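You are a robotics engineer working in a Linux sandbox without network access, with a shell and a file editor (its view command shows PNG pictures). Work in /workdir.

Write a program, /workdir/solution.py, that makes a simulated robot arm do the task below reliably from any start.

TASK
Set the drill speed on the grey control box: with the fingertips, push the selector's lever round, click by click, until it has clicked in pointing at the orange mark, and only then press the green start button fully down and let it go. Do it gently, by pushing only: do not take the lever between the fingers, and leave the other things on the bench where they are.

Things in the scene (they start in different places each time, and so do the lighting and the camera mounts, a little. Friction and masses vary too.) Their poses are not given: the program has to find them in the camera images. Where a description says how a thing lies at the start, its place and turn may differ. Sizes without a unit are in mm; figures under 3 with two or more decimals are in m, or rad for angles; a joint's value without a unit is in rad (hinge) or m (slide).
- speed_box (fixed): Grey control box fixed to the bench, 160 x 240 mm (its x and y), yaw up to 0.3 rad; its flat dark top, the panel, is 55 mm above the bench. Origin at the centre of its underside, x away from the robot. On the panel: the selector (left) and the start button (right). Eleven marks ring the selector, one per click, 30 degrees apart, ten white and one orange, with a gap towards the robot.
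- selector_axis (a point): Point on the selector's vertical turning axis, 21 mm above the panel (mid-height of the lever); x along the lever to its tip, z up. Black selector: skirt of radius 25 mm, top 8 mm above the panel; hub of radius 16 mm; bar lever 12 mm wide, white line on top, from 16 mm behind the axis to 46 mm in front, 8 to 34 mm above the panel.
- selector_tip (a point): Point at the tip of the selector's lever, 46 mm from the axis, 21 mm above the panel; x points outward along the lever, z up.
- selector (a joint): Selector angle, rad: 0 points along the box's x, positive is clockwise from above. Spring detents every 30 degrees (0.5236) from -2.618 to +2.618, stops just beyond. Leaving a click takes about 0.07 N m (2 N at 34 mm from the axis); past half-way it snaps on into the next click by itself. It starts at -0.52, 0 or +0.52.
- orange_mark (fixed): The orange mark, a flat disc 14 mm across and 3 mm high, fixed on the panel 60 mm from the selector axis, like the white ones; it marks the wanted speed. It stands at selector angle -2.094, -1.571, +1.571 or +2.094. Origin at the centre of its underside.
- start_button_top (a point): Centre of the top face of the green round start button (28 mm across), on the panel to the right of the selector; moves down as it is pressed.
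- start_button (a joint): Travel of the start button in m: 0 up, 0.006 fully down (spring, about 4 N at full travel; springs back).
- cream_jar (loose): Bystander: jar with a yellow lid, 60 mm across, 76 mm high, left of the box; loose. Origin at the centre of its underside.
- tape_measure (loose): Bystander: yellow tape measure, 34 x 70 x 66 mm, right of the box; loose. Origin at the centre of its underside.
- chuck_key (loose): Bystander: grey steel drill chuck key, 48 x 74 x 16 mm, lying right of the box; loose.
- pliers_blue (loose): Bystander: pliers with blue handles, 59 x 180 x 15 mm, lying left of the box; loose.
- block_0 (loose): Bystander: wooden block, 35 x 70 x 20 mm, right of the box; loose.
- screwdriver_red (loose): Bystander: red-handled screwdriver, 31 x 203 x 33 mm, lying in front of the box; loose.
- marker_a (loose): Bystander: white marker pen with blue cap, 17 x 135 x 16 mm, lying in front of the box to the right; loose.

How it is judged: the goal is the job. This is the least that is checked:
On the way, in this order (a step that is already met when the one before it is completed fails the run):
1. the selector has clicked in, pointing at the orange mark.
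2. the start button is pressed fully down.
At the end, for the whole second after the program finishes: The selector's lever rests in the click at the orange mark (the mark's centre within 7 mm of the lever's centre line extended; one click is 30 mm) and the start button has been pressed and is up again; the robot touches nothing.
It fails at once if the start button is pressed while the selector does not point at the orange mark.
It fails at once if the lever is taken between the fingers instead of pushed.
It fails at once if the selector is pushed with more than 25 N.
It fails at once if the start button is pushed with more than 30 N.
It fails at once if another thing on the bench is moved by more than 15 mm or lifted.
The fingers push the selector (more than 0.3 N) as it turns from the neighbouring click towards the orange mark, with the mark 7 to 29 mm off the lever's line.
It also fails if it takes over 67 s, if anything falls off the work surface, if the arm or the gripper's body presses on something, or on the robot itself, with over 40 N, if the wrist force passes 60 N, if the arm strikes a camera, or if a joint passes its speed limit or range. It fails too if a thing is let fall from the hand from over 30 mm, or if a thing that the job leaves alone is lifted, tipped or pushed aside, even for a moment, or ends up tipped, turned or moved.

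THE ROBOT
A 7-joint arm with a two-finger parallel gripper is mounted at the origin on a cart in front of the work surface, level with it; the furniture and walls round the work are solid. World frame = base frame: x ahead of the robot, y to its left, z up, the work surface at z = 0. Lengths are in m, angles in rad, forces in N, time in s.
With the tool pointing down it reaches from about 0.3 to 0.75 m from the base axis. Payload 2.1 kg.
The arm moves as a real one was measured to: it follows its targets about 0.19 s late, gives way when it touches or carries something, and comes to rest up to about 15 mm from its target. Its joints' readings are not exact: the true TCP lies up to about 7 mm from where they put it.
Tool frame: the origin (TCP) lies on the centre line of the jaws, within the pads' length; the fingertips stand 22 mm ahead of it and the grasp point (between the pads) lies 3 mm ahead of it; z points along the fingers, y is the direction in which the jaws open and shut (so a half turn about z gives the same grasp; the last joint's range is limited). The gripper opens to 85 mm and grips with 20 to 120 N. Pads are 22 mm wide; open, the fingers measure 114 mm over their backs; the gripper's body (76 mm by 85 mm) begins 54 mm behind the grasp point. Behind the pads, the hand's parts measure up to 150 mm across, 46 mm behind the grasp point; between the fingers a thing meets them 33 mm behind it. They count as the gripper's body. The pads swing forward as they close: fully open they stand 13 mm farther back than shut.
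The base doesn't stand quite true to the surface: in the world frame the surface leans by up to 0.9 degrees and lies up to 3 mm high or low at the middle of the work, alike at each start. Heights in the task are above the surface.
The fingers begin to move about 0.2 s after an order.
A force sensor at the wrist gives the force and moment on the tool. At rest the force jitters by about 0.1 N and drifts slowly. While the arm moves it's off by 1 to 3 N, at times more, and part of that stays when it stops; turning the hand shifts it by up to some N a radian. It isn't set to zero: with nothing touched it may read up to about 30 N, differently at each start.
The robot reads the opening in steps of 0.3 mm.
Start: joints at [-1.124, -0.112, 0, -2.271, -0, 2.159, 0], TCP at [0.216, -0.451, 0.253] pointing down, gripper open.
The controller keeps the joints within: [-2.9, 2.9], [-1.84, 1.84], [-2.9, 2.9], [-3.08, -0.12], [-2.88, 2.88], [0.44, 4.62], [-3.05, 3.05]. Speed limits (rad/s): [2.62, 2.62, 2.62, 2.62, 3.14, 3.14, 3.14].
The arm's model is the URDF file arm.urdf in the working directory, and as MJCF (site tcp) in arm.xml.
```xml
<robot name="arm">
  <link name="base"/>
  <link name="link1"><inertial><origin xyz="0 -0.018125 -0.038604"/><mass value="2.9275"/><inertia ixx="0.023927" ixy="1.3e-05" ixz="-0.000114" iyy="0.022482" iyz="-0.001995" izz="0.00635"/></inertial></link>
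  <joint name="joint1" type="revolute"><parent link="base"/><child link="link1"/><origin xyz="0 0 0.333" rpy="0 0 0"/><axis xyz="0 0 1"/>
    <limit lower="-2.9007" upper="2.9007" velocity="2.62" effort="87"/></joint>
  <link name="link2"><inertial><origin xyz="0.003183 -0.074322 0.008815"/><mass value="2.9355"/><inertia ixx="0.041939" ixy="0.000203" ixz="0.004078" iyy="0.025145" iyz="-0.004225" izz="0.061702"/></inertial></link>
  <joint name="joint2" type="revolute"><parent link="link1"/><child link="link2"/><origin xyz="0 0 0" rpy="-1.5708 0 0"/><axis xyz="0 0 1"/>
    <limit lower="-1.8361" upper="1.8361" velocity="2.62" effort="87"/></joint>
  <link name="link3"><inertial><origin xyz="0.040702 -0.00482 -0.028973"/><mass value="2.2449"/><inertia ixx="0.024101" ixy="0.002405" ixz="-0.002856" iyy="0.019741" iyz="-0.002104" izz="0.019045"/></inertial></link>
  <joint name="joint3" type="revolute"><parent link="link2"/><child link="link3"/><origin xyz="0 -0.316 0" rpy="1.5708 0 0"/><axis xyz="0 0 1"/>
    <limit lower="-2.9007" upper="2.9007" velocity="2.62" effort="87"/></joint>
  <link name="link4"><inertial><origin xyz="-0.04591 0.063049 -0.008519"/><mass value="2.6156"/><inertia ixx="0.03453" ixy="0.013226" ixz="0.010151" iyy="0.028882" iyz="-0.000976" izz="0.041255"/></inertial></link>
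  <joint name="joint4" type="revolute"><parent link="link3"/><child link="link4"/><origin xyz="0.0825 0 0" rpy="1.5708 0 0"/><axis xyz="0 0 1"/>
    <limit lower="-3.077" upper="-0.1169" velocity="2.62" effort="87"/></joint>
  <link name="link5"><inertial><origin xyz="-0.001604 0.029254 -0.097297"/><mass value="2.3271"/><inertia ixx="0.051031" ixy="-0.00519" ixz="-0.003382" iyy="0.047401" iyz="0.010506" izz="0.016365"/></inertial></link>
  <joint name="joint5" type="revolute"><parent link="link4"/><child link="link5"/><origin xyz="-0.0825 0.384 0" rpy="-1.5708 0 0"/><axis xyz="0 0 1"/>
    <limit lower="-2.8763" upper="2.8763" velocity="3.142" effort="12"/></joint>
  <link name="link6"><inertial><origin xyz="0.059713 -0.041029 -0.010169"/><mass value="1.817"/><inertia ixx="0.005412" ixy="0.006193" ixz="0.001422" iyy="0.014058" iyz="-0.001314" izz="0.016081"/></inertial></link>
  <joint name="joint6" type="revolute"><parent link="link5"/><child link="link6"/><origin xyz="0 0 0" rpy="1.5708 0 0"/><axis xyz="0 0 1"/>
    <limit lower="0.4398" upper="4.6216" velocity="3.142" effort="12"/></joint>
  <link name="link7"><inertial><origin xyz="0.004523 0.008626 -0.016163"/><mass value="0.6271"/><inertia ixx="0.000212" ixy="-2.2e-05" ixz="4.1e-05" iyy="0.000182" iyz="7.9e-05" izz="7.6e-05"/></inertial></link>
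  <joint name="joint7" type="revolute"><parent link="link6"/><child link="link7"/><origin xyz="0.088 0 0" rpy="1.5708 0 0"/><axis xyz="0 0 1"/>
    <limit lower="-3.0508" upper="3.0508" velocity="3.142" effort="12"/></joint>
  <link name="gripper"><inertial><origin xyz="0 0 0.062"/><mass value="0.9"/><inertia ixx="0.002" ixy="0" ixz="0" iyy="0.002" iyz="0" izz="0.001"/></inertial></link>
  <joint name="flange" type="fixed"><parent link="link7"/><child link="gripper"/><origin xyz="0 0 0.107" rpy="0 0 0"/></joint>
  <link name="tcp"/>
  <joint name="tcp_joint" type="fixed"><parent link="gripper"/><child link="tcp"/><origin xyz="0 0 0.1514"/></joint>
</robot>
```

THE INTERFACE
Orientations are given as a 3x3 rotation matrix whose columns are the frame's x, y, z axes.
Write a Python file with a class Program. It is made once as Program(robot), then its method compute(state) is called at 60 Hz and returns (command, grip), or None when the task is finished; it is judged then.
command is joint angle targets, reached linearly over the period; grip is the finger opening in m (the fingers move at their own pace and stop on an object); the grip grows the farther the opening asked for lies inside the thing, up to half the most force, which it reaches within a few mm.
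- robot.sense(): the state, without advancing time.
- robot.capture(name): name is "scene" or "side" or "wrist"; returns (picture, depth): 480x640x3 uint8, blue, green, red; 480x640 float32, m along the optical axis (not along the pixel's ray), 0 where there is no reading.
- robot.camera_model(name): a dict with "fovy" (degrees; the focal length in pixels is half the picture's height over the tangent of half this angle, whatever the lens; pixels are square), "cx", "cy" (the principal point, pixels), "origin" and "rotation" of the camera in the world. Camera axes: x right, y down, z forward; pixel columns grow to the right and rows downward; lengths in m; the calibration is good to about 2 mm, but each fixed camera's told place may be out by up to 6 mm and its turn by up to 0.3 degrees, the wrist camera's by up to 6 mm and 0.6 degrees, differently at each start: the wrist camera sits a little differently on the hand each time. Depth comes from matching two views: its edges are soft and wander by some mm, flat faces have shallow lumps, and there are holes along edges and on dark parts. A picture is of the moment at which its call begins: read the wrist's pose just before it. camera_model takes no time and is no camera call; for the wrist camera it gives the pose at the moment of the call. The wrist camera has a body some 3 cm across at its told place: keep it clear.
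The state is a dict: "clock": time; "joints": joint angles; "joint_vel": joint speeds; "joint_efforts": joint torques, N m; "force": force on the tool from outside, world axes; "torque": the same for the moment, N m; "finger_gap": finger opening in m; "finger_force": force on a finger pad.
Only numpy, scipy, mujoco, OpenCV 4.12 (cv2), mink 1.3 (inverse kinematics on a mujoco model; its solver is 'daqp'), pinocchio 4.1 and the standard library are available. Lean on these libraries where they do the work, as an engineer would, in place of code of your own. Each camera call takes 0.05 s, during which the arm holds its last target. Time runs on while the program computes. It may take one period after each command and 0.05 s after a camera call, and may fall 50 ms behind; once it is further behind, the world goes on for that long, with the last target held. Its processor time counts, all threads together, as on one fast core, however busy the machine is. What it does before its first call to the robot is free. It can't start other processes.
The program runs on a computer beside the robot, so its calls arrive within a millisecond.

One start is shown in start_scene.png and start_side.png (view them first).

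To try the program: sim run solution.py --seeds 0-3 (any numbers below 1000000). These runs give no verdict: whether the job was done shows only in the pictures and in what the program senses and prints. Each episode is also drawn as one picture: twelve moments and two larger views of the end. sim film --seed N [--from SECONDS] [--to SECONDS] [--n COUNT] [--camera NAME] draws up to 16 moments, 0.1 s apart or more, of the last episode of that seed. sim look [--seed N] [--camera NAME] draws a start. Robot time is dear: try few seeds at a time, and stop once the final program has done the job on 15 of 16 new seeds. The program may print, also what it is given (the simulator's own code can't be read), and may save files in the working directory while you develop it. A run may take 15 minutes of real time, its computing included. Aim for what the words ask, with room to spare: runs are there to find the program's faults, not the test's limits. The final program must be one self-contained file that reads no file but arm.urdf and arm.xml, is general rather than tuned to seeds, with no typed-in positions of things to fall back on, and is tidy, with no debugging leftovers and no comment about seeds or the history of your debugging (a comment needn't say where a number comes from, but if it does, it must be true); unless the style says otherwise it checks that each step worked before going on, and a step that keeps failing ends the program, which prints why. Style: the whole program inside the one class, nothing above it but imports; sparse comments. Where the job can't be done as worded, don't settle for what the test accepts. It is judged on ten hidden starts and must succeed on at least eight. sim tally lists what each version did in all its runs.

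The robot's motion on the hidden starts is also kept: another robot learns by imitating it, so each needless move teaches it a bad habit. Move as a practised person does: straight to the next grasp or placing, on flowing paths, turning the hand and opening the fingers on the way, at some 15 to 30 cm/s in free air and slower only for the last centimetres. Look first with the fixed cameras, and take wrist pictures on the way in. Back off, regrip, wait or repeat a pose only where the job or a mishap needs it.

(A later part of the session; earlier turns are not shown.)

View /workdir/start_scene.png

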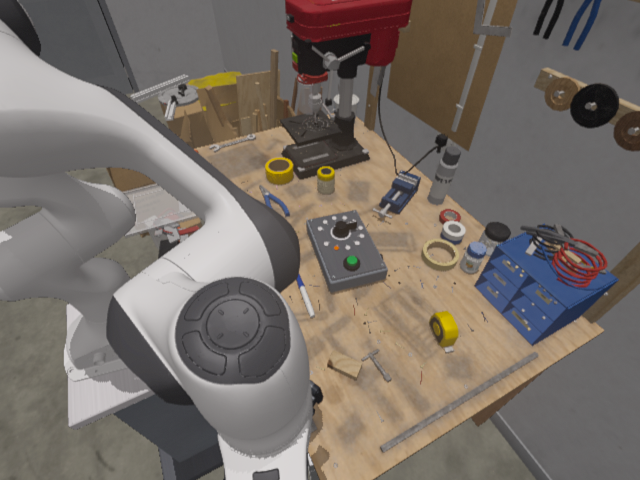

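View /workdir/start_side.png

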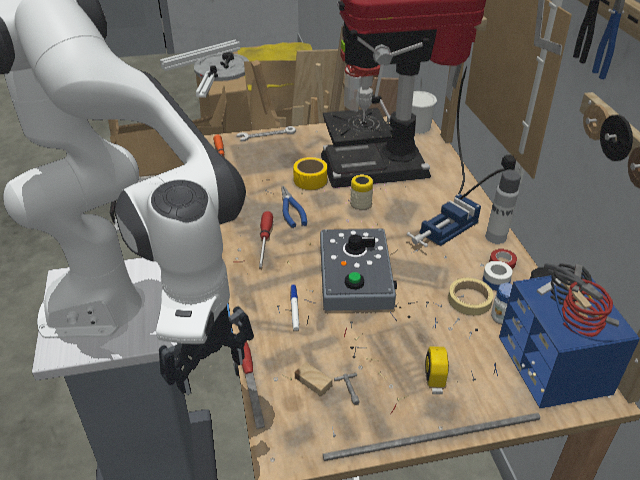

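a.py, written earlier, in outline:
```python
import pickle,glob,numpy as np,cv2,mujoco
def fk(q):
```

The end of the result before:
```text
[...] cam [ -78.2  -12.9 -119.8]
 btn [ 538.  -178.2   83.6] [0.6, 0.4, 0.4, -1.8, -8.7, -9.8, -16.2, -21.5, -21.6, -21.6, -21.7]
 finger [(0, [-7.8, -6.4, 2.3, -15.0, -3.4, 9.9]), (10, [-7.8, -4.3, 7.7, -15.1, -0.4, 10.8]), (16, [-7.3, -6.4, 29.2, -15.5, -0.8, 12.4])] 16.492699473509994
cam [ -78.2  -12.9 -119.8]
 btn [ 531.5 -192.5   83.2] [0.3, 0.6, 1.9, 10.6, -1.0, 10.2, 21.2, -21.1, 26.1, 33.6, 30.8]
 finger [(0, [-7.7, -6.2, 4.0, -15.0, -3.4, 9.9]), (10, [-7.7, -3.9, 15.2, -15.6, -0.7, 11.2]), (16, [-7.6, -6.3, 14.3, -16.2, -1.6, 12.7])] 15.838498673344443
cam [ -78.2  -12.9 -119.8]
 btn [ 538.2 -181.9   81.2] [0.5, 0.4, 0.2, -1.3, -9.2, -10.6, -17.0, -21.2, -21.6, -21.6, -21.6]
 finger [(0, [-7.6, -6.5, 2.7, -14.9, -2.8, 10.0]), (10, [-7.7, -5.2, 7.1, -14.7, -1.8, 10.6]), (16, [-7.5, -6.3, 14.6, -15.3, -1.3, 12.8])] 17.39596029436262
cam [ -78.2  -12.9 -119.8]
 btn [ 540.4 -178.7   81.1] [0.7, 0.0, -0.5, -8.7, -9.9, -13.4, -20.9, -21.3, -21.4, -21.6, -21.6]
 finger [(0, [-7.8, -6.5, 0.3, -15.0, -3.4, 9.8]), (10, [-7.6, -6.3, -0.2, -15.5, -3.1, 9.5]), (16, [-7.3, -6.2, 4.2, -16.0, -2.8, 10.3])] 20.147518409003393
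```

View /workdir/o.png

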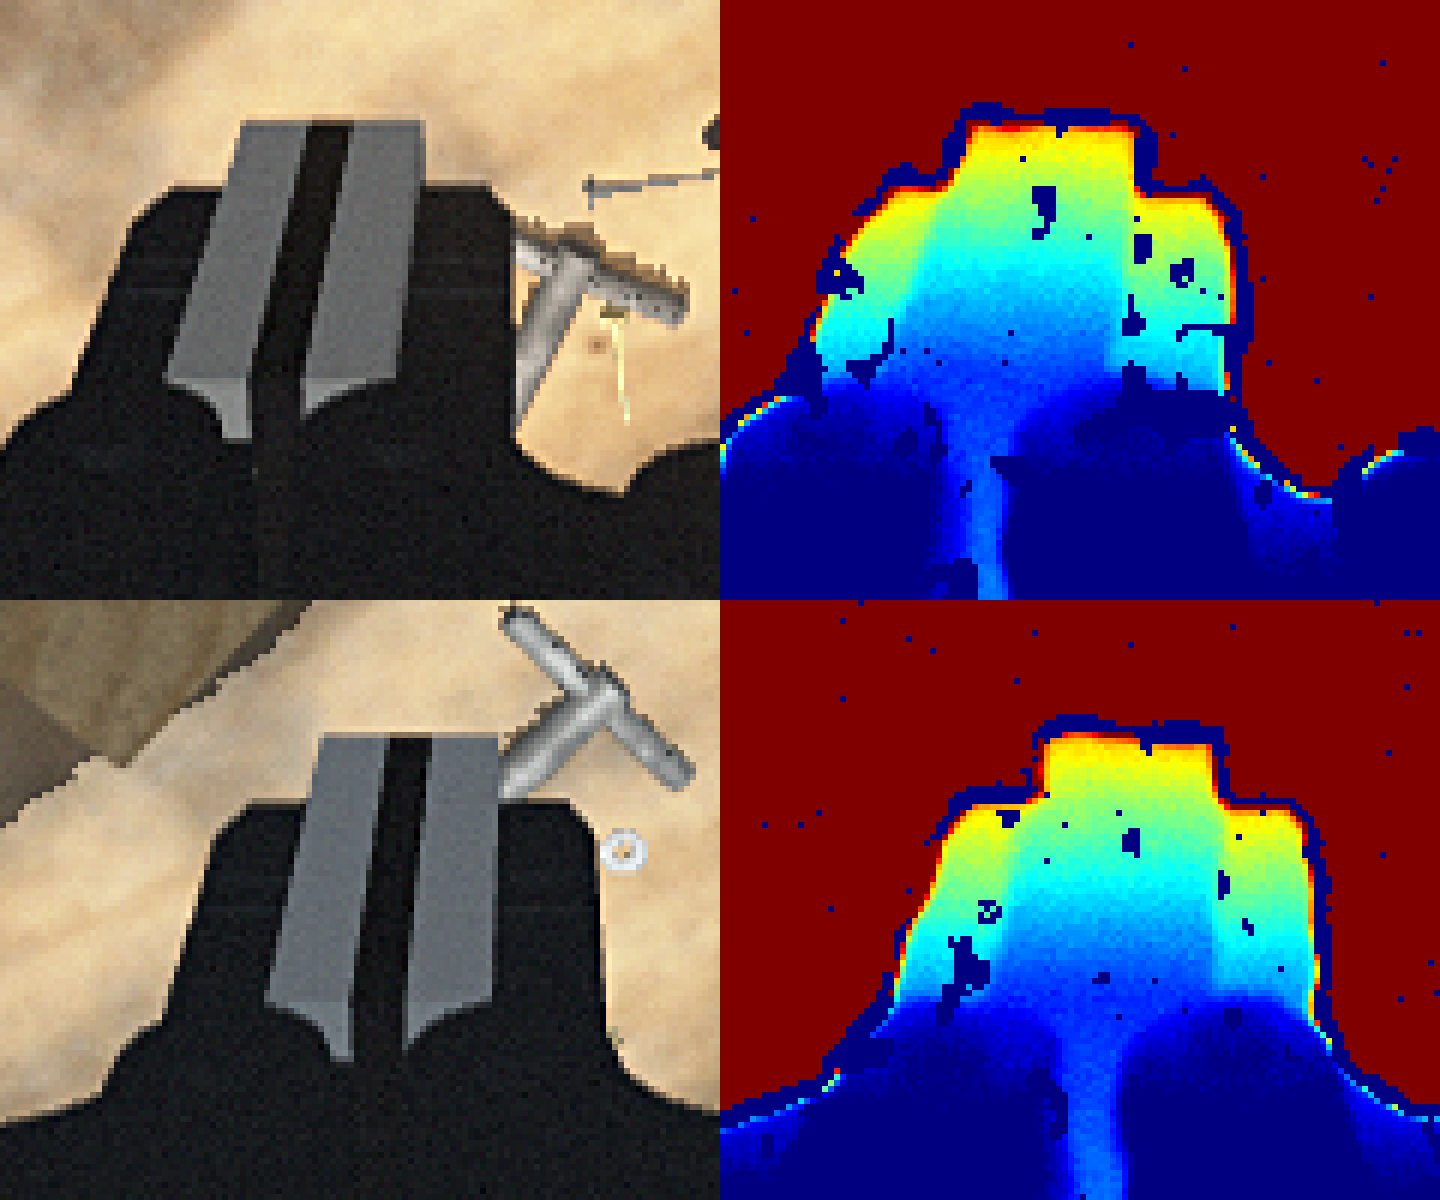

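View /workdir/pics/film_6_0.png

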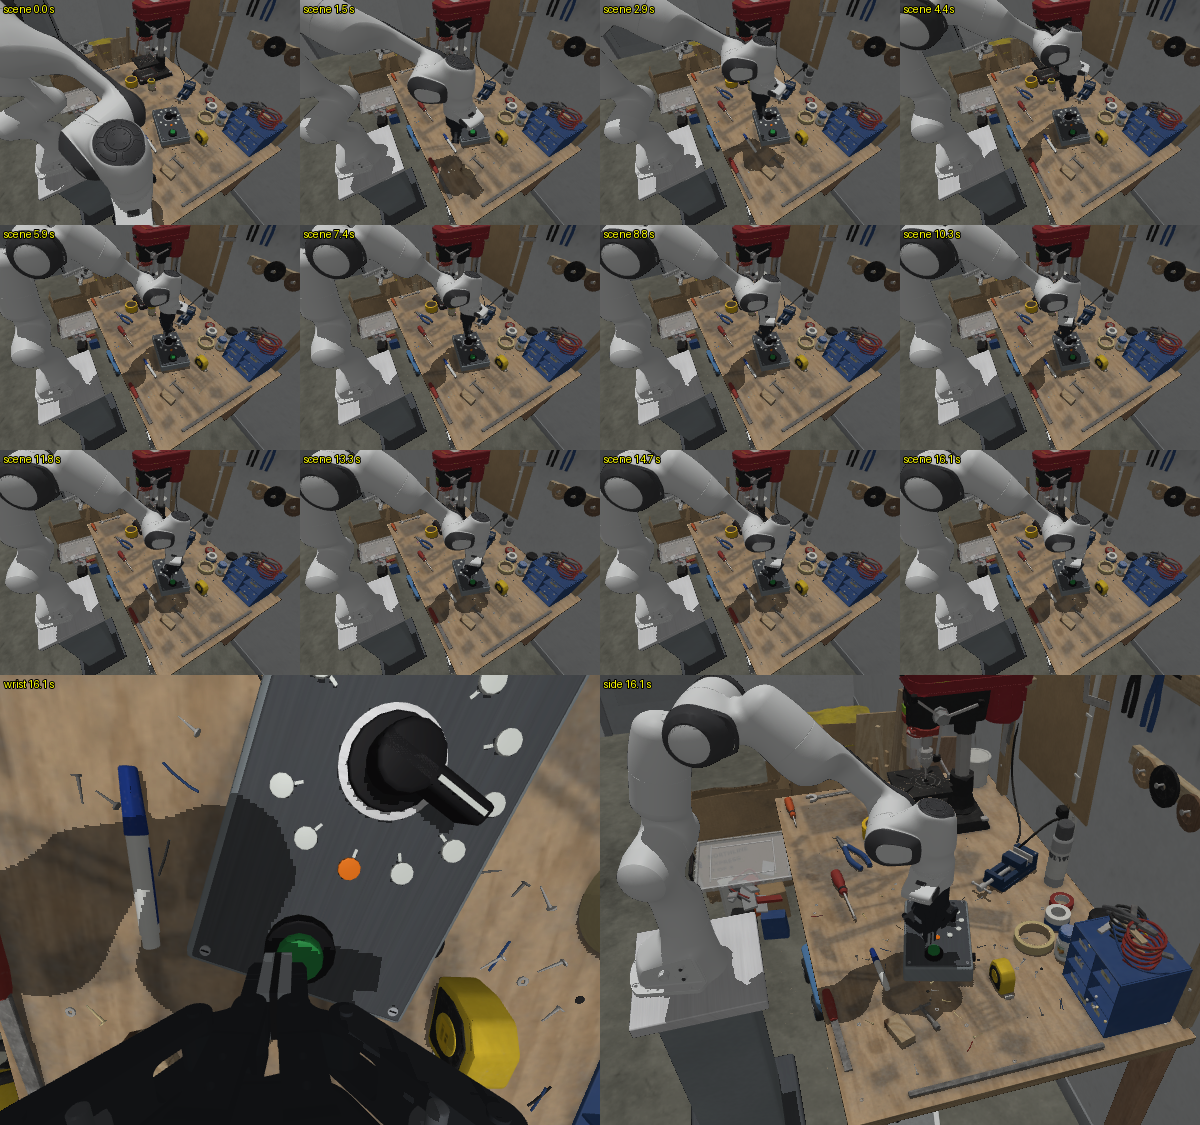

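```bash
cd /workdir; cat > solution.py <<'E'
from collections import deque

import cv2
import mink
import mujoco
import numpy as np


class Program:
    """Push the selector round to the orange mark with shut fingers, then press start.

    A pose is (x, y, z, yaw) of the point between the fingertips, hand pointing down.
    Places on the panel are complex numbers x + iy; angles run anticlockwise from world x.
    """

    DT = 1 / 60
    LAG_TICKS = 11
    BLEND_TICKS = 27
    GAIN_P, GAIN_I = 0.8, 4.0
    TRIM_LIMIT = np.array([0.02, 0.02, 0.02, 0.08])
    FAST, MEDIUM, SLOW, CREEP = 0.27, 0.15, 0.07, 0.02
    YAW_RATE, TURN_RATE = 1.5, 0.9
    TRIES = 3

    TIP_AHEAD, PAD_HALF_WIDTH, FINGERS_HALF_THICKNESS = 0.022, 0.011, 0.013
    CLICK = np.pi / 6
    RING_RADIUS, MARK_HEIGHT, LEVER_HALF_WIDTH = 0.060, 0.003, 0.006
    BUTTON_RADIUS, BUTTON_TRAVEL = 0.014, 0.006

    VIEW_HEIGHT, CLEAR_HEIGHT, PUSH_HEIGHT = 0.100, 0.055, 0.018
    PUSH_RADIUS = 0.036
    RUN_UP, STOP_SHORT = 0.30, 0.06
    PRESS_FORCE, BLOCKED_FORCE = 8.0, 14.0

    def __init__(self, robot):
        cv2.setNumThreads(1)
        self.robot = robot
        model = mujoco.MjModel.from_xml_path("arm.xml")
        self.commanded = mink.Configuration(model)
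        self.measured = mink.Configuration(model)
        self.hand_task = mink.FrameTask("tcp", "site", position_cost=1.0, orientation_cost=0.5)
        self.elbow_task = mink.PostureTask(model, cost=[0, 0, 0.05, 0, 0, 0, 0])
        self.limits = [mink.ConfigurationLimit(model),
                       mink.VelocityLimit(model, {f"joint{i}": 2.0 for i in range(1, 8)})]
        self.blend = np.hanning(self.BLEND_TICKS + 2)[1:-1]
        self.blend /= self.blend.sum()

        self.axis = self.panel = self.mark = self.lever = self.button = None
        self.camera_shift = np.zeros(3)
        self.pressing = False

        self.read(robot.sense())
        self.commanded.update(self.state["joints"])
        self.elbow_task.set_target(self.state["joints"])
        self.halt()
        self.due = 0
        self.script = self.job()

    def compute(self, state):
        elapsed = state["clock"] - self.state["clock"]
        self.read(state)
        # Periods lost to a camera call are made up, so that the path keeps its pace.
        ticks = int(np.clip(round(elapsed / self.DT), 1, 5))
        try:
            for _ in range(ticks):
                next(self.script)
        except StopIteration:
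            return None
        return self.servo(ticks * self.DT), 0.0

    # The job

    def job(self):
        try:
            self.survey()
            yield from self.set_selector()
            yield from self.press_button()
            print("Done: selector at the orange mark, start button pressed and released.")
        except RuntimeError as problem:
            print(f"Stopped: {problem}.")

    def survey(self):
        for camera in ("side", "scene", "side", "scene"):
            self.look(camera)
            if all(x is not None for x in (self.axis, self.mark, self.lever)):
                return
        if self.axis is None:
            raise RuntimeError("the fixed cameras do not show the control box")

    def set_selector(self):
        yield from self.go(self.entry_pose(self.VIEW_HEIGHT), self.FAST)
        self.look("wrist")
        yield from self.go(self.entry_pose(self.CLEAR_HEIGHT), self.MEDIUM)
        yield from self.inspect_selector()
        for _ in range(self.TRIES):
            if self.clicks_to_go() == 0:
                return
            try:
                yield from self.push_lever()
            except InterruptedError:
                yield from self.back_off()
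            yield from self.inspect_selector()
        if self.clicks_to_go() != 0:
            raise RuntimeError("the lever will not click in at the orange mark")

    def push_lever(self):
        side = np.sign(self.clicks_to_go())
        start = self.entry_angle()
        end = self.mark - side * self.STOP_SHORT
        yield from self.go(self.entry_pose(self.CLEAR_HEIGHT), self.MEDIUM)
        yield from self.go(self.entry_pose(self.PUSH_HEIGHT), self.SLOW)
        yield from self.wait(0.1)
        for angle in np.linspace(start, end, int(abs(end - start) / self.TURN_RATE / self.DT)):
            yield from self.step(self.push_pose(angle, side, self.PUSH_HEIGHT))
        yield from self.wait(0.25)
        yield from self.go(self.push_pose(end - side * self.STOP_SHORT, side, self.CLEAR_HEIGHT), self.MEDIUM)
        yield from self.wait(0.1)

    def press_button(self):
        for _ in range(self.TRIES):
            try:
                if (yield from self.push_button()):
                    break
            except InterruptedError:
                yield from self.back_off()
            yield from self.inspect_selector()
            if self.clicks_to_go() != 0:
                raise RuntimeError("the lever has left the orange mark")
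        else:
            raise RuntimeError("the start button will not go fully down")

    def push_button(self):
        top, yaw = self.button, self.lead[3]
        yield from self.go([*top[:2], top[2] + 0.025, yaw], self.MEDIUM)
        yield from self.go([*top[:2], top[2] + 0.004, yaw], self.SLOW)
        self.pressing = True
        floor = top[2] - self.BUTTON_TRAVEL - 0.025
        while self.load[2] < self.PRESS_FORCE and self.lead[2] > floor:
            yield from self.step(self.lead - [0, 0, self.CREEP * self.DT, 0])
        firm = self.load[2] >= self.PRESS_FORCE
        self.hold(self.targets[-1])
        yield from self.wait(0.1)
        depth = top[2] - self.pose[2]
        yield from self.go([*top[:2], self.panel + self.CLEAR_HEIGHT + 0.015, yaw], self.MEDIUM)
        yield from self.wait(0.6)
        self.pressing = False
        return firm and abs(depth - self.BUTTON_TRAVEL) < 0.004

    def inspect_selector(self):
        for _ in range(self.TRIES):
            if self.look("wrist") and self.mark is not None:
                return
            yield from self.go([*self.lead[:2], self.panel + self.VIEW_HEIGHT, self.lead[3]], self.MEDIUM)
            yield from self.wait(0.4)
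        raise RuntimeError("the wrist camera does not show the lever and the orange mark")

    def back_off(self):
        print("The fingers met something firm; backing off.")
        self.halt()
        self.pressing = False
        height = max(self.pose[2], self.panel + self.VIEW_HEIGHT)
        yield from self.go([*self.pose[:2], height, self.pose[3]], self.SLOW)
        yield from self.wait(0.5)

    def clicks_to_go(self):
        if self.mark is None or self.lever is None:
            return 0
        return round((self.mark - self.lever) / self.CLICK)

    def entry_angle(self):
        if self.lever is None:
            return np.angle(self.axis)
        return self.lever - np.sign(self.clicks_to_go()) * self.RUN_UP

    def entry_pose(self, height):
        return self.push_pose(self.entry_angle(), np.sign(self.clicks_to_go()), height)

    def push_pose(self, angle, side, height):
        """The pose in which the back of a finger lies flat on a lever standing at this angle."""
        behind = side * (self.LEVER_HALF_WIDTH + self.FINGERS_HALF_THICKNESS)
        place = self.axis + complex(self.PUSH_RADIUS, -behind) * np.exp(1j * angle)
        return np.array([place.real, place.imag, self.panel + height, angle])

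    # Motion: a lead point runs along the path and the target is its moving average.

    def go(self, goal, speed):
        start, way = self.lead, np.asarray(goal) - self.lead
        duration = max(np.linalg.norm(way[:3]) / speed, abs(way[3]) / self.YAW_RATE)
        for share in np.linspace(0, 1, int(np.ceil(duration / self.DT)) + 1)[1:]:
            yield from self.step(start + share * way)

    def wait(self, duration):
        for _ in range(round(duration / self.DT)):
            yield from self.step(self.lead)

    def step(self, pose):
        self.lead = pose
        self.leads.append(pose)
        self.targets.append(self.blend @ np.array(self.leads))
        yield
        if not self.pressing and np.linalg.norm(self.load) > self.BLOCKED_FORCE:
            raise InterruptedError

    def hold(self, pose):
        self.lead = pose
        self.leads = deque([pose] * self.BLEND_TICKS, self.BLEND_TICKS)

    def halt(self):
        self.hold(self.pose)
        self.targets = deque([self.pose] * (self.LAG_TICKS + 1), self.LAG_TICKS + 1)
        self.trim, self.error = np.zeros(4), np.zeros(4)
        self.force_zero = self.state["force"].copy()

    @property
    def load(self):
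        return self.state["force"] - self.force_zero

    def read(self, state):
        self.state = state
        self.measured.update(state["joints"])
        hand = self.measured.get_transform_frame_to_world("tcp", "site")
        self.hand = hand.rotation().as_matrix()
        tip = hand.translation() + self.TIP_AHEAD * self.hand[:, 2]
        self.pose = np.append(tip, np.arctan2(self.hand[1, 0], self.hand[0, 0]))

    def servo(self, dt):
        """Joint targets, with the arm's sag and friction trimmed out (not in height while pressing)."""
        active = np.array([1, 1, not self.pressing, 1])
        self.error += active * 0.5 * (self.targets[0] - self.pose - self.error)
        self.trim = np.clip(self.trim + active * self.GAIN_I * self.error * dt, -self.TRIM_LIMIT, self.TRIM_LIMIT)
        if not self.pressing:
            self.force_zero += self.load * dt / 2.0
        x, y, z, yaw = self.targets[-1] + self.trim + self.GAIN_P * self.error
        rotation = mink.SO3.from_rpy_radians(np.pi, 0.0, yaw)
        self.hand_task.set_target(
            mink.SE3.from_rotation_and_translation(rotation, np.array([x, y, z + self.TIP_AHEAD])))
        velocity = mink.solve_ik(self.commanded, [self.hand_task, self.elbow_task], dt, "daqp",
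                                 damping=1e-6, limits=self.limits)
        self.commanded.integrate_inplace(velocity, dt)
        return self.commanded.q.copy()

    # Vision

    def look(self, name):
        """Take a picture and update what it shows; true if that includes the lever."""
        camera = dict(self.robot.camera_model(name))
        picture, depth = self.robot.capture(name)
        focal = depth.shape[0] / 2 / np.tan(np.radians(camera["fovy"]) / 2)
        camera["matrix"] = np.array([[focal, 0, camera["cx"]], [0, focal, camera["cy"]], [0, 0, 1]])
        points = self.point_cloud(camera, depth)
        if name == "wrist":
            self.calibrate_on_fingertips(points)
            shift = self.hand @ self.camera_shift
            camera["origin"] = camera["origin"] + shift
            points += shift
        hsv = cv2.cvtColor(picture, cv2.COLOR_BGR2HSV)

        button = self.find_button(hsv, points)
        if button is not None:
            self.button = button
        if self.axis is not None:
            centre, reach = self.axis, 0.09
        elif button is not None:
            centre, reach = complex(*button[:2]), 0.20
        else:
            return False
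        sample = points[::2, ::2].reshape(-1, 3)
        sample = sample[np.isfinite(sample[:, 2])]
        places, heights = sample[:, 0] + 1j * sample[:, 1], sample[:, 2]
        around = (abs(places - centre) < 0.06) & (abs(heights - self.button[2] + 0.02) < 0.02)
        if around.sum() < 50:
            return False
        panel = np.median(heights[around])
        ring = self.find_ring(camera, hsv, points, centre, reach, panel)
        if ring is None:
            return False
        self.axis, mark = ring
        self.panel = panel
        if mark is not None:
            self.mark = mark
        lever = self.find_lever(places - self.axis, heights - panel)
        if lever is not None:
            self.lever = lever
        return lever is not None

    @staticmethod
    def point_cloud(camera, depth):
        rays = (camera["rotation"] @ np.linalg.inv(camera["matrix"])).astype(np.float32)
        rows, columns = np.indices(depth.shape, np.float32)
        depth = np.where(depth > 0, depth, np.float32(np.nan))
        scaled = cv2.merge([columns * depth, rows * depth, depth])
        return cv2.transform(scaled, np.column_stack([rays, camera["origin"]]))

    def calibrate_on_fingertips(self, points):
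        """Find the wrist camera's mounting error from where it sees the shut fingertips."""
        if self.state["finger_gap"] > 0.002 or self.pose[2] < self.panel + self.CLEAR_HEIGHT:
            return
        local = (points[points.shape[0] // 2:].reshape(-1, 3) - self.pose[:3]) @ self.hand
        x, y, z = local[(local[:, 2] > -0.03) & (local[:, 2] < 0.012) & (abs(local[:, 1]) < 0.025)].T
        fingers = (z > -0.022) & (z < -0.010) & (abs(x) < 0.02)
        if fingers.sum() < 200:
            return
        middle = np.percentile(y[fingers], [3, 97]).mean()
        pads = abs(y - middle) < 0.005
        face = np.median(x[pads & fingers])
        end = np.percentile(z[pads & (abs(x - face) < 0.0015)], 99)
        shift = -np.array([face + self.PAD_HALF_WIDTH, middle, end])
        if np.linalg.norm(shift) < 0.012:
            self.camera_shift = shift

    def find_button(self, hsv, points):
        """The centre of the top of a green disc of the button's size, wholly in view."""
        green = cv2.inRange(hsv, (50, 100, 35), (90, 255, 255))
        count, labels, stats, _ = cv2.connectedComponentsWithStats(green)
        for label in 1 + np.argsort(-stats[1:, cv2.CC_STAT_AREA])[:6]:
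            blob = points[labels == label]
            blob = blob[np.isfinite(blob[:, 2])]
            if len(blob) < 30:
                continue
            height = np.percentile(blob[:, 2], 70)
            top = blob[abs(blob[:, 2] - height) < 0.003]
            if len(top) < 20 or not 0.055 < height < 0.11:
                continue
            spread = 2 * np.sqrt(np.linalg.eigvalsh(np.cov(top[:, :2].T)))
            if np.all(abs(spread - self.BUTTON_RADIUS) < 0.003):
                return np.append(top[:, :2].mean(axis=0), height)
        return None

    def find_ring(self, camera, hsv, points, centre, reach, panel):
        """The axis and the orange mark's angle (if seen), from a 1 mm grid laid on the panel."""
        size = round(2000 * reach)
        corner = centre - reach * (1 + 1j)
        origin = np.array([corner.real, corner.imag, panel + self.MARK_HEIGHT]) - camera["origin"]
        to_picture = camera["matrix"] @ camera["rotation"].T @ np.column_stack([[1e-3, 0, 0], [0, 1e-3, 0], origin])

        def top_view(image, interpolation):
            return cv2.warpPerspective(image, to_picture, (size, size), flags=interpolation | cv2.WARP_INVERSE_MAP)

        colour = top_view(hsv, cv2.INTER_LINEAR)
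        on_panel = abs(top_view(points[..., 2], cv2.INTER_NEAREST) - panel) < 0.012
        radius = np.hypot(*np.mgrid[-11:12, -11:12])
        disc, rim = radius <= 6.5, (radius >= 8) & (radius <= 11)
        contrast = cv2.filter2D(np.log(colour[..., 2] + np.float32(10)), -1, disc / disc.sum() - rim / rim.sum())
        peaks = (contrast == cv2.dilate(contrast, np.ones((15, 15)))) & (contrast > 0.25) & on_panel
        rows, columns = np.nonzero(peaks)
        spots = corner + (columns + 1j * rows) / 1000

        # Each pair of neighbouring spots proposes a ring; the one that explains most spots wins.
        slots = np.exp(1j * self.CLICK * np.arange(12))
        chords = spots[None, :] - spots[:, None]
        best = np.zeros((len(spots), 12), bool)
        for i, j in np.argwhere(abs(abs(chords) - self.RING_RADIUS * abs(slots[1] - 1)) < 0.004):
            spoke = self.RING_RADIUS * np.exp(1j * np.angle(chords[i, j] / (slots[1] - 1)))
            match = abs(spots[:, None] - (spots[i] + spoke * (slots - 1))) < 0.005
            if match.sum() > best.sum():
                best = match
        if best.sum() < 5:
            return None
        found, slot = np.nonzero(best)
        fit = np.column_stack([np.ones(len(slot)), slots[slot]])
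        axis, spoke = np.linalg.lstsq(fit, spots[found], rcond=None)[0]
        hue, saturation = cv2.medianBlur(colour, 5)[rows[found], columns[found], :2].T
        orange = slot[(hue > 4) & (hue < 25) & (saturation > 140)]
        return axis, np.angle(spoke * slots[orange[0]]) if len(orange) == 1 else None

    def find_lever(self, offsets, heights):
        """The lever's angle, from the points at its height that lie outside the hub."""
        bar = offsets[(abs(offsets) > 0.024) & (abs(offsets) < 0.048) & (heights > 0.024) & (heights < 0.039)]
        if len(bar) < 8:
            return None
        angles = np.radians(np.arange(-180, 180, 3))
        along = bar[None, :] * np.exp(-1j * angles)[:, None]
        inside = (along.real > 0) & (abs(along.imag) < self.LEVER_HALF_WIDTH + 0.002)
        best = inside[inside.sum(axis=1).argmax()]
        return np.angle(bar[best].mean()) if best.mean() > 0.5 else None
E
cat > off.py <<'E'
import pickle,glob,numpy as np,time
from solution import Program
np.set_printoptions(precision=1,suppress=True,linewidth=170)
class R:
    def sense(s): return s.st
    def camera_model(s,n): return s.m
    def capture(s,n): return s.im,s.d
def show(P,r,n):
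    t=time.process_time(); ok=P.look(n); t=time.process_time()-t
    f=lambda a:None if a is None else round(np.degrees(a),1)
    print(' ',n,ok,None if P.axis is None else np.array([P.axis.real,P.axis.imag,P.panel])*1e3,'mark',f(P.mark),'lever',f(P.lever),'btn',None if P.button is None else P.button*1e3,'shift',P.camera_shift*1e3,'%.0fms'%(t*1e3))
if __name__=='__main__':
  for fn in sorted(glob.glob('data/s*.pkl')):
    D=pickle.load(open(fn,'rb')); print(fn)
    for n in ['side','scene']:
        r=R(); r.st=D['st']; r.m,r.im,r.d=D[n]; show(Program(r),r,n)
  for fn in sorted(glob.glob('data/p*.pkl')):
    L,pics=pickle.load(open(fn,'rb')); print(fn)
    r=R(); r.st=pics[0][1]; P=Program(r)
    for n,r.st,r.m,r.im,r.d in pics[1:]:
        P.read(r.st); show(P,r,n)
E
OMP_NUM_THREADS=1 python off.py
```

```text
data/s1799223886659.pkl
  side True [493.5 -76.5  49.4] mark -87.2 lever 32.0 btn [ 487.9 -197.4   65.3] shift [0. 0. 0.] 34ms
  scene False [490.4 -75.1  51.8] mark -87.1 lever None btn [ 484.2 -195.2   71.7] shift [0. 0. 0.] 23ms
data/s1799223886674.pkl
  side True [574.1 -68.9  57. ] mark -106.8 lever -40.3 btn [ 529.5 -180.6   76.2] shift [0. 0. 0.] 22ms
  scene True [576.9 -68.9  59.2] mark -106.9 lever -36.4 btn [ 530.7 -182.9   79.9] shift [0. 0. 0.] 28ms
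data/s1799223886882.pkl
  side True [524.5 -16.3  53.9] mark 135.3 lever 8.0 btn [ 547.1 -136.    70.7] shift [0. 0. 0.] 24ms
  scene False [525.6  -9.   51.5] mark 135.6 lever None btn [ 545.4 -128.    74.2] shift [0. 0. 0.] 29ms
data/s1799223887850.pkl
  side True [507.3 -55.9  53. ] mark None lever -60.1 btn [ 470.7 -173.7   72.3] shift [0. 0. 0.] 27ms
  scene True [500.3 -62.   53.6] mark 76.0 lever -52.0 btn [ 461.6 -174.4   76.3] shift [0. 0. 0.] 23ms
data/p1799223984321.pkl
  scene False [525.7  -9.3  51.7] mark 135.8 lever None btn [ 545.2 -127.5   74.8] shift [0. 0. 0.] 20ms
  side True [524.  -17.6  55.2] mark 135.3 lever 10.7 btn [ 544.9 -137.5   72. ] shift [0. 0. 0.] 11ms
  wrist True [518.8 -20.6  51.2] mark 135.1 lever 15.3 btn [ 538.3 -134.4   73.6] shift [-3.  -3.2  5.4] 18ms
  wrist True [522.5 -19.5  55. ] mark 135.6 lever 17.4 btn [ 542.5 -133.2   77.7] shift [-2.8 -3.6  5.5] 17ms
  wrist True [522.7 -17.7  55.4] mark 135.4 lever 17.2 btn [ 543.  -131.2   78.3] shift [-2.7 -3.7  4.9] 16ms
  wrist True [522.  -17.4  55.8] mark 135.1 lever 17.6 btn [ 543.  -131.2   78.3] shift [-2.9 -3.7  4.1] 18ms
  wrist True [521.1 -16.6  55. ] mark 135.1 lever 12.8 btn [ 543.  -131.2   78.3] shift [-2.9 -3.7  4.1] 14ms
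  side False [524.9 -17.8  54.4] mark 135.1 lever 12.8 btn [ 544.3 -136.6   76.1] shift [-2.9 -3.7  4.1] 11ms
  scene True [524.8 -11.4  53.8] mark 135.6 lever 11.3 btn [ 544.3 -136.6   76.1] shift [-2.9 -3.7  4.1] 11ms
  wrist True [521.6 -18.3  55. ] mark 135.6 lever 13.5 btn [ 544.3 -136.6   76.1] shift [-2.9 -3.7  4.1] 15ms
data/p1799223984903.pkl
  scene True [577.2 -69.   59.2] mark -106.7 lever -42.9 btn [ 529.6 -182.2   79.5] shift [0. 0. 0.] 26ms
  side False [572.8 -72.8  60.7] mark -106.7 lever -42.9 btn [ 531.  -181.5   77.4] shift [0. 0. 0.] 12ms
  wrist True [574.7 -76.   49.2] mark -106.6 lever -34.9 btn [ 529.9 -184.9   72. ] shift [-3.7  2.4  6.5] 18ms
  wrist True [578.1 -76.4  55.8] mark -106.6 lever -36.2 btn [ 533.9 -184.4   78.8] shift [-3.8  2.5  5.5] 17ms
  wrist False [578.3 -74.5  55.9] mark -106.5 lever -36.2 btn [ 534.7 -182.1   78.9] shift [-3.7  2.4  5.3] 19ms
  wrist True [577.3 -73.5  54.9] mark -106.7 lever -29.3 btn [ 534.7 -182.1   78.9] shift [-3.9  2.3  5.2] 19ms
  wrist True [577.5 -74.2  53.6] mark -106.7 lever -31.6 btn [ 534.7 -182.1   78.9] shift [-3.8  2.   5.5] 18ms
  side False [572.1 -72.4  60.4] mark -106.2 lever -31.6 btn [ 530.8 -177.3   76.1] shift [-3.8  2.   5.5] 12ms
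  scene False [572.1 -72.4  60.4] mark -106.2 lever -31.6 btn [ 529.8 -181.5   79.5] shift [-3.8  2.   5.5] 11ms
  wrist True [577.3 -73.3  53.7] mark -106.5 lever -32.0 btn [ 529.8 -181.5   79.5] shift [-3.8  2.   5.5] 16ms
```

```bash
cd /workdir; cat > v3.py <<'E'
from off import *
import cv2
rows=[]
for fn in sorted(glob.glob('data/p*.pkl')):
    L,pics=pickle.load(open(fn,'rb'))
    r=R(); r.st=pics[0][1]; P=Program(r); row=[]
    for k,(n,r.st,r.m,r.im,r.d) in enumerate(pics[1:]):
        P.read(r.st); P.look(n)
        if k in(3,4,5):
            im=r.im.copy(); m=r.m; f=240/np.tan(np.radians(m['fovy'])/2)
            def pr(c,h):
                v=m['rotation'].T@(np.array([c.real,c.imag,P.panel+h])-m['origin']-P.hand@P.camera_shift); return int(m['cx']+f*v[0]/v[2]),int(m['cy']+f*v[1]/v[2])
            for j in range(12):
                e=np.exp(1j*(P.mark+j*np.pi/6)); cv2.circle(im,pr(P.axis+.06*e,.003),2,(0,0,255),-1)
                cv2.line(im,pr(P.axis,.034),pr(P.axis+.046*e,.034),(0,255,0),1)
            row.append(cv2.resize(im[20:340,130:450],None,fx=2,fy=2))
    rows.append(np.hstack(row))
cv2.imwrite('o.png',np.vstack(rows))
E
python v3.py
```

View /workdir/o.png

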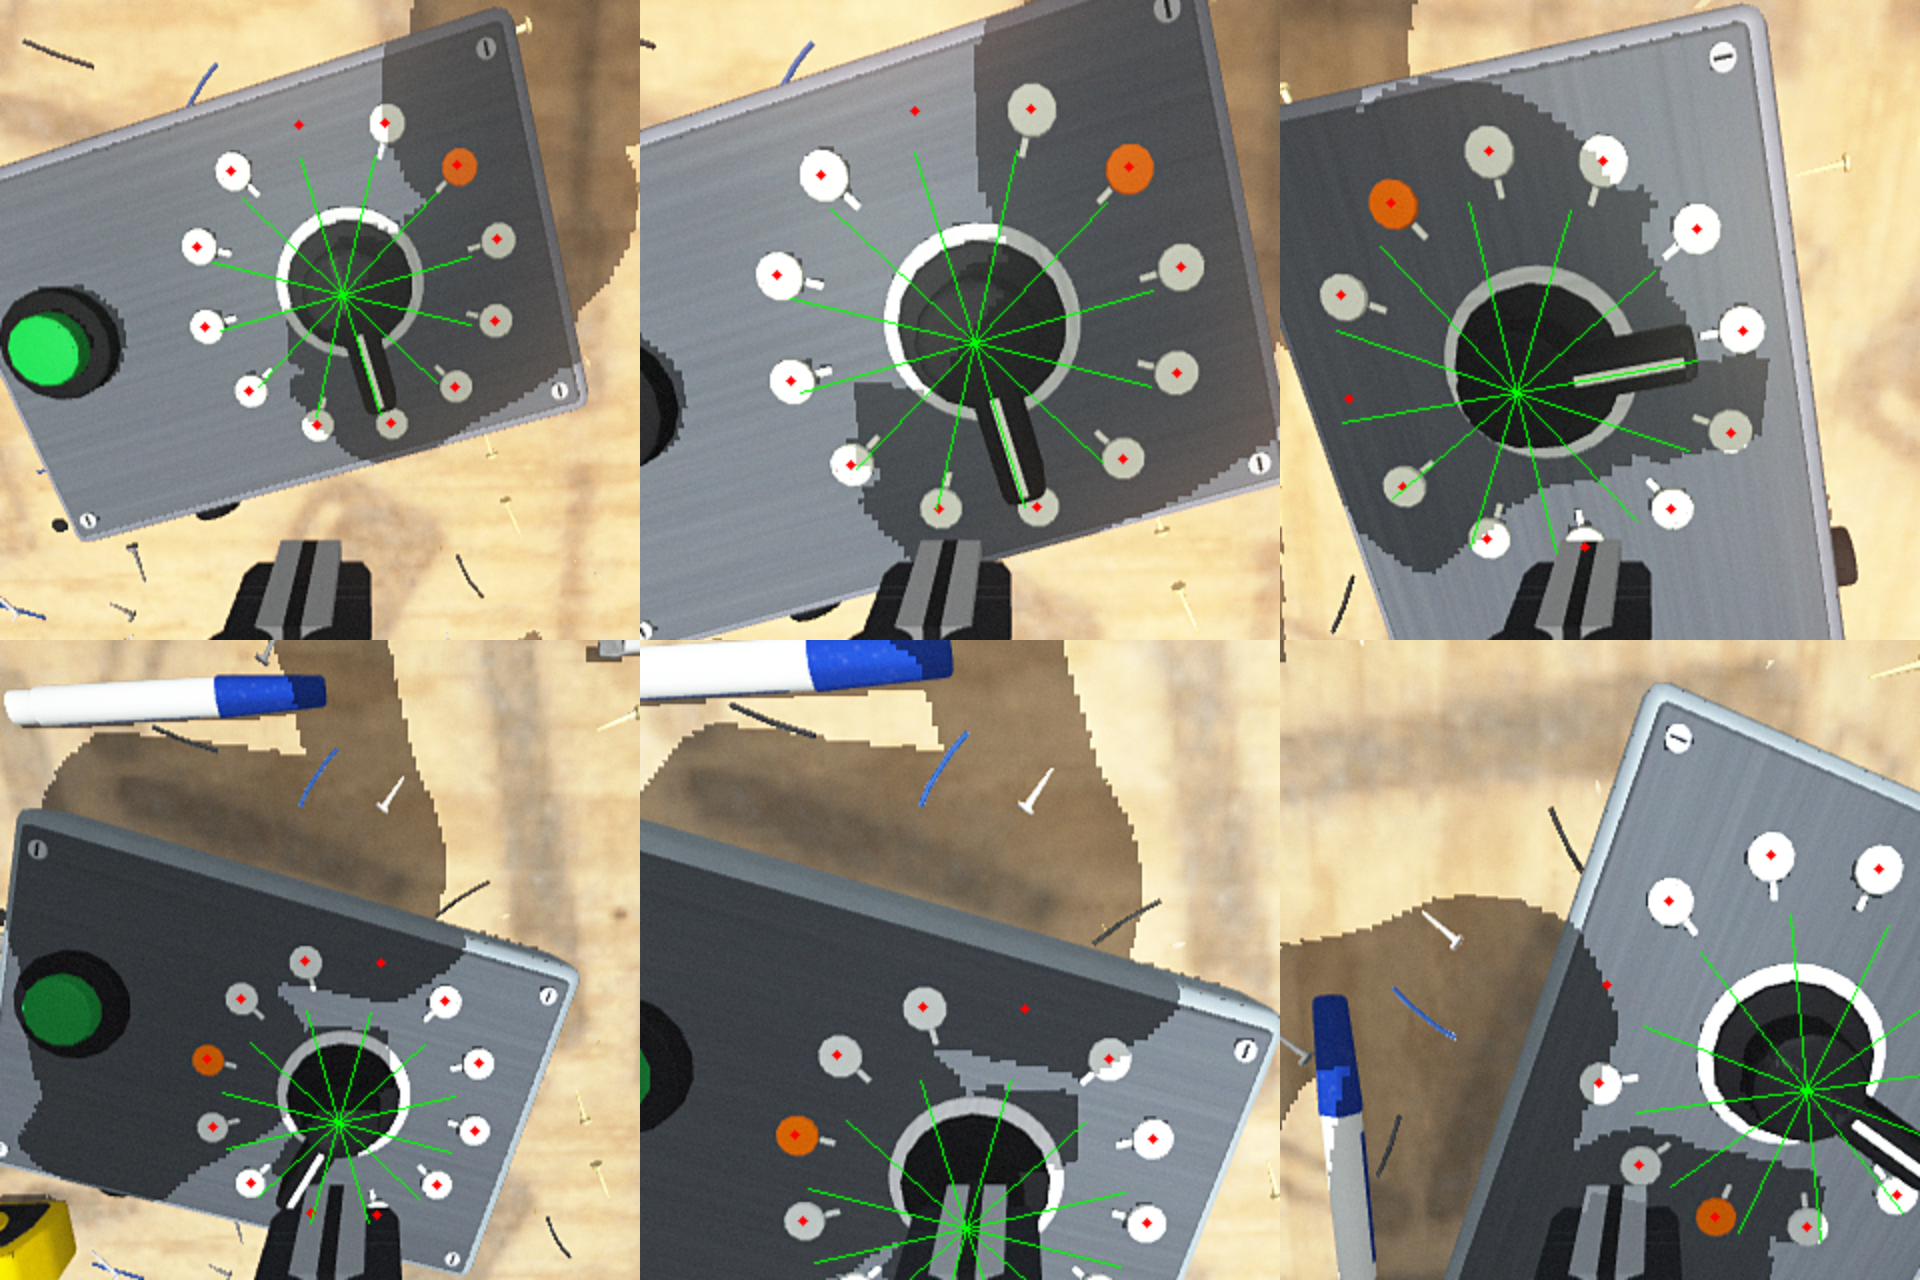

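```bash
cd /workdir; cat > mkdbg.sh <<'E'
sed 's/^class Program:/class Base:/' solution.py > dbg.py
cat >> dbg.py <<'X'


import pickle, time
class Tap:
    def __init__(s, r): s.r=r; s.pics=[]
    def sense(s): return s.r.sense()
    def camera_model(s,n): s.m=s.r.camera_model(n); return s.m
    def capture(s,n):
        im,d=s.r.capture(n); s.pics.append((n,s.owner.state,s.m,im,d)); return im,d
class Program(Base):
    def __init__(s, r):
        s.log=[]; t=Tap(r); t.owner=s; super().__init__(t)
    def look(s,n):
        ok=super().look(n); f=lambda a:None if a is None else round(float(np.degrees(a)),1)
        with np.printoptions(precision=1,suppress=True):
            print('%.2f'%s.state['clock'],n,ok,None if s.axis is None else np.array([s.axis.real,s.axis.imag,s.panel])*1e3,'mark',f(s.mark),'lever',f(s.lever),'btn',None if s.button is None else s.button*1e3,'shift',s.camera_shift*1e3,'h',None if s.panel is None else round((s.pose[2]-s.panel)*1e3))
        return ok
    def compute(s,st):
        o=super().compute(st)
        s.log.append(dict(t=st['clock'],pose=s.pose,tgt=s.targets[0],lead=s.lead,load=s.load,F=st['force'],pressing=s.pressing,axis=s.axis,panel=s.panel,mark=s.mark,button=s.button,q=st['joints']))
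        if o is None:
            P=[l for l in s.log if l['pressing']]; N=[l for l in s.log if not l['pressing']]
            if P:
                k=min(P,key=lambda l:l['pose'][2])
                print('press: peak %.1f N, depth %.1f, xy err %.1f; other peak %.1f'%(max(l['load'][2] for l in P),(k['button'][2]-k['pose'][2])*1e3,np.linalg.norm(k['button'][:2]-k['pose'][:2])*1e3,max(np.linalg.norm(l['load']) for l in N)))
            fn='/workdir/data/r%d.pkl'%int(time.time()*1000); print(fn)
            pickle.dump((s.log,s.robot.pics),open(fn,'wb'))
        return o
X
E
cat > lg.py <<'E'
import pickle,sys,numpy as np
np.set_printoptions(precision=1,suppress=True,linewidth=170)
L,_=pickle.load(open(sys.argv[1],'rb')); n=int(sys.argv[2]); t0=float(sys.argv[3]) if len(sys.argv)>3 else 0
for i in range(1,len(L),n):
    l=L[i]
    if l['t']<t0: continue
    p=l['pose']; o=complex(*p[:2])-l['axis']; side=np.sign(l['mark'])
    a=np.angle(o)+side*np.arcsin(min(1,.019/abs(o))); F=complex(*l['load'][:2])*np.exp(-1j*p[3])
    print('%.2f v%4.0f r%6.1f a%6.1f yaw%6.1f h%6.1f hb%6.1f'%(l['t'],np.linalg.norm(p[:3]-L[i-1]['pose'][:3])/(l['t']-L[i-1]['t']+1e-9)*1e3,abs(o)*1e3,np.degrees(a),np.degrees(p[3]),(p[2]-l['panel'])*1e3,(p[2]-l['button'][2])*1e3),'err',(p-l['tgt'])[:3]*1e3,'F',np.array([F.real,F.imag,l['load'][2]]),'P'*l['pressing'])
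E
sh mkdbg.sh; sim run dbg.py --seeds 0-1
```

```text
seed 0: ran (15.77 s)
  peaks (forces smoothed over 0.04 s; joint_speed as a share of its limit): {'wrist_N': 11.15, 'joint_speed': 0.3}
  printed:
    0.00 side True [574.3 -68.9  56.9] mark -106.5 lever -39.8 btn [ 531.1 -179.5   75.4] shift [0. 0. 0.] h 174
    2.08 wrist True [577.2 -75.1  54.5] mark -106.3 lever -33.1 btn [ 533.4 -183.    77.9] shift [-3.8  2.2  5.1] h 116
    2.40 wrist True [577.9 -75.6  55.3] mark -106.8 lever -30.5 btn [ 534.7 -183.1   78.6] shift [-3.8  2.5  6. ] h 103
    5.40 wrist True [578.6 -73.1  55. ] mark -106.8 lever -103.4 btn [ 534.7 -183.1   78.6] shift [-3.8  2.5  6. ] h 20
    9.25 wrist True [576.3 -73.6  53.9] mark -106.2 lever -106.1 btn [ 533.9 -181.8   76.4] shift [-3.7  2.4  5.5] h 82
    11.78 wrist True [577.2 -73.9  54.1] mark -106.6 lever -106.3 btn [ 535.2 -180.7   76.5] shift [-3.7  1.9  5.4] h 65
    14.42 wrist True [577.  -73.8  54.3] mark -106.5 lever -106.7 btn [ 534.8 -180.9   76.8] shift [-3.6  2.2  5.1] h 68
    Stopped: the start button will not go fully down.
    press: peak 10.6 N, depth 2.0, xy err 1.3; other peak 3.9
    /workdir/data/r1799224235346.pkl
seed 1: ran (10.98 s)
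  peaks (forces smoothed over 0.04 s; joint_speed as a share of its limit): {'wrist_N': 10.36, 'joint_speed': 0.29}
  printed:
    0.00 side True [524.2 -17.2  54.8] mark 135.4 lever 12.9 btn [ 545.8 -139.    73.5] shift [0. 0. 0.] h 176
    2.02 wrist True [521.2 -18.4  53.3] mark 135.5 lever 14.8 btn [ 545.8 -139.    73.5] shift [-2.9 -3.7  5.4] h 118
    2.33 wrist True [522.1 -18.4  54.9] mark 135.5 lever 15.9 btn [ 542.3 -132.5   77.6] shift [-2.9 -3.5  4.9] h 101
    6.17 wrist True [523.3 -15.7  55.3] mark 135.5 lever 134.3 btn [ 542.3 -132.5   77.6] shift [-2.9 -3.5  4.9] h 19
    Done: selector at the orange mark, start button pressed and released.
    press: peak 10.5 N, depth 2.9, xy err 1.6; other peak 4.1
    /workdir/data/r1799224227195.pkl
seed 0 drawn, picture: /workdir/pics/film_8_0.png
seed 1 drawn, picture: /workdir/pics/film_8_1.png
2 run
```

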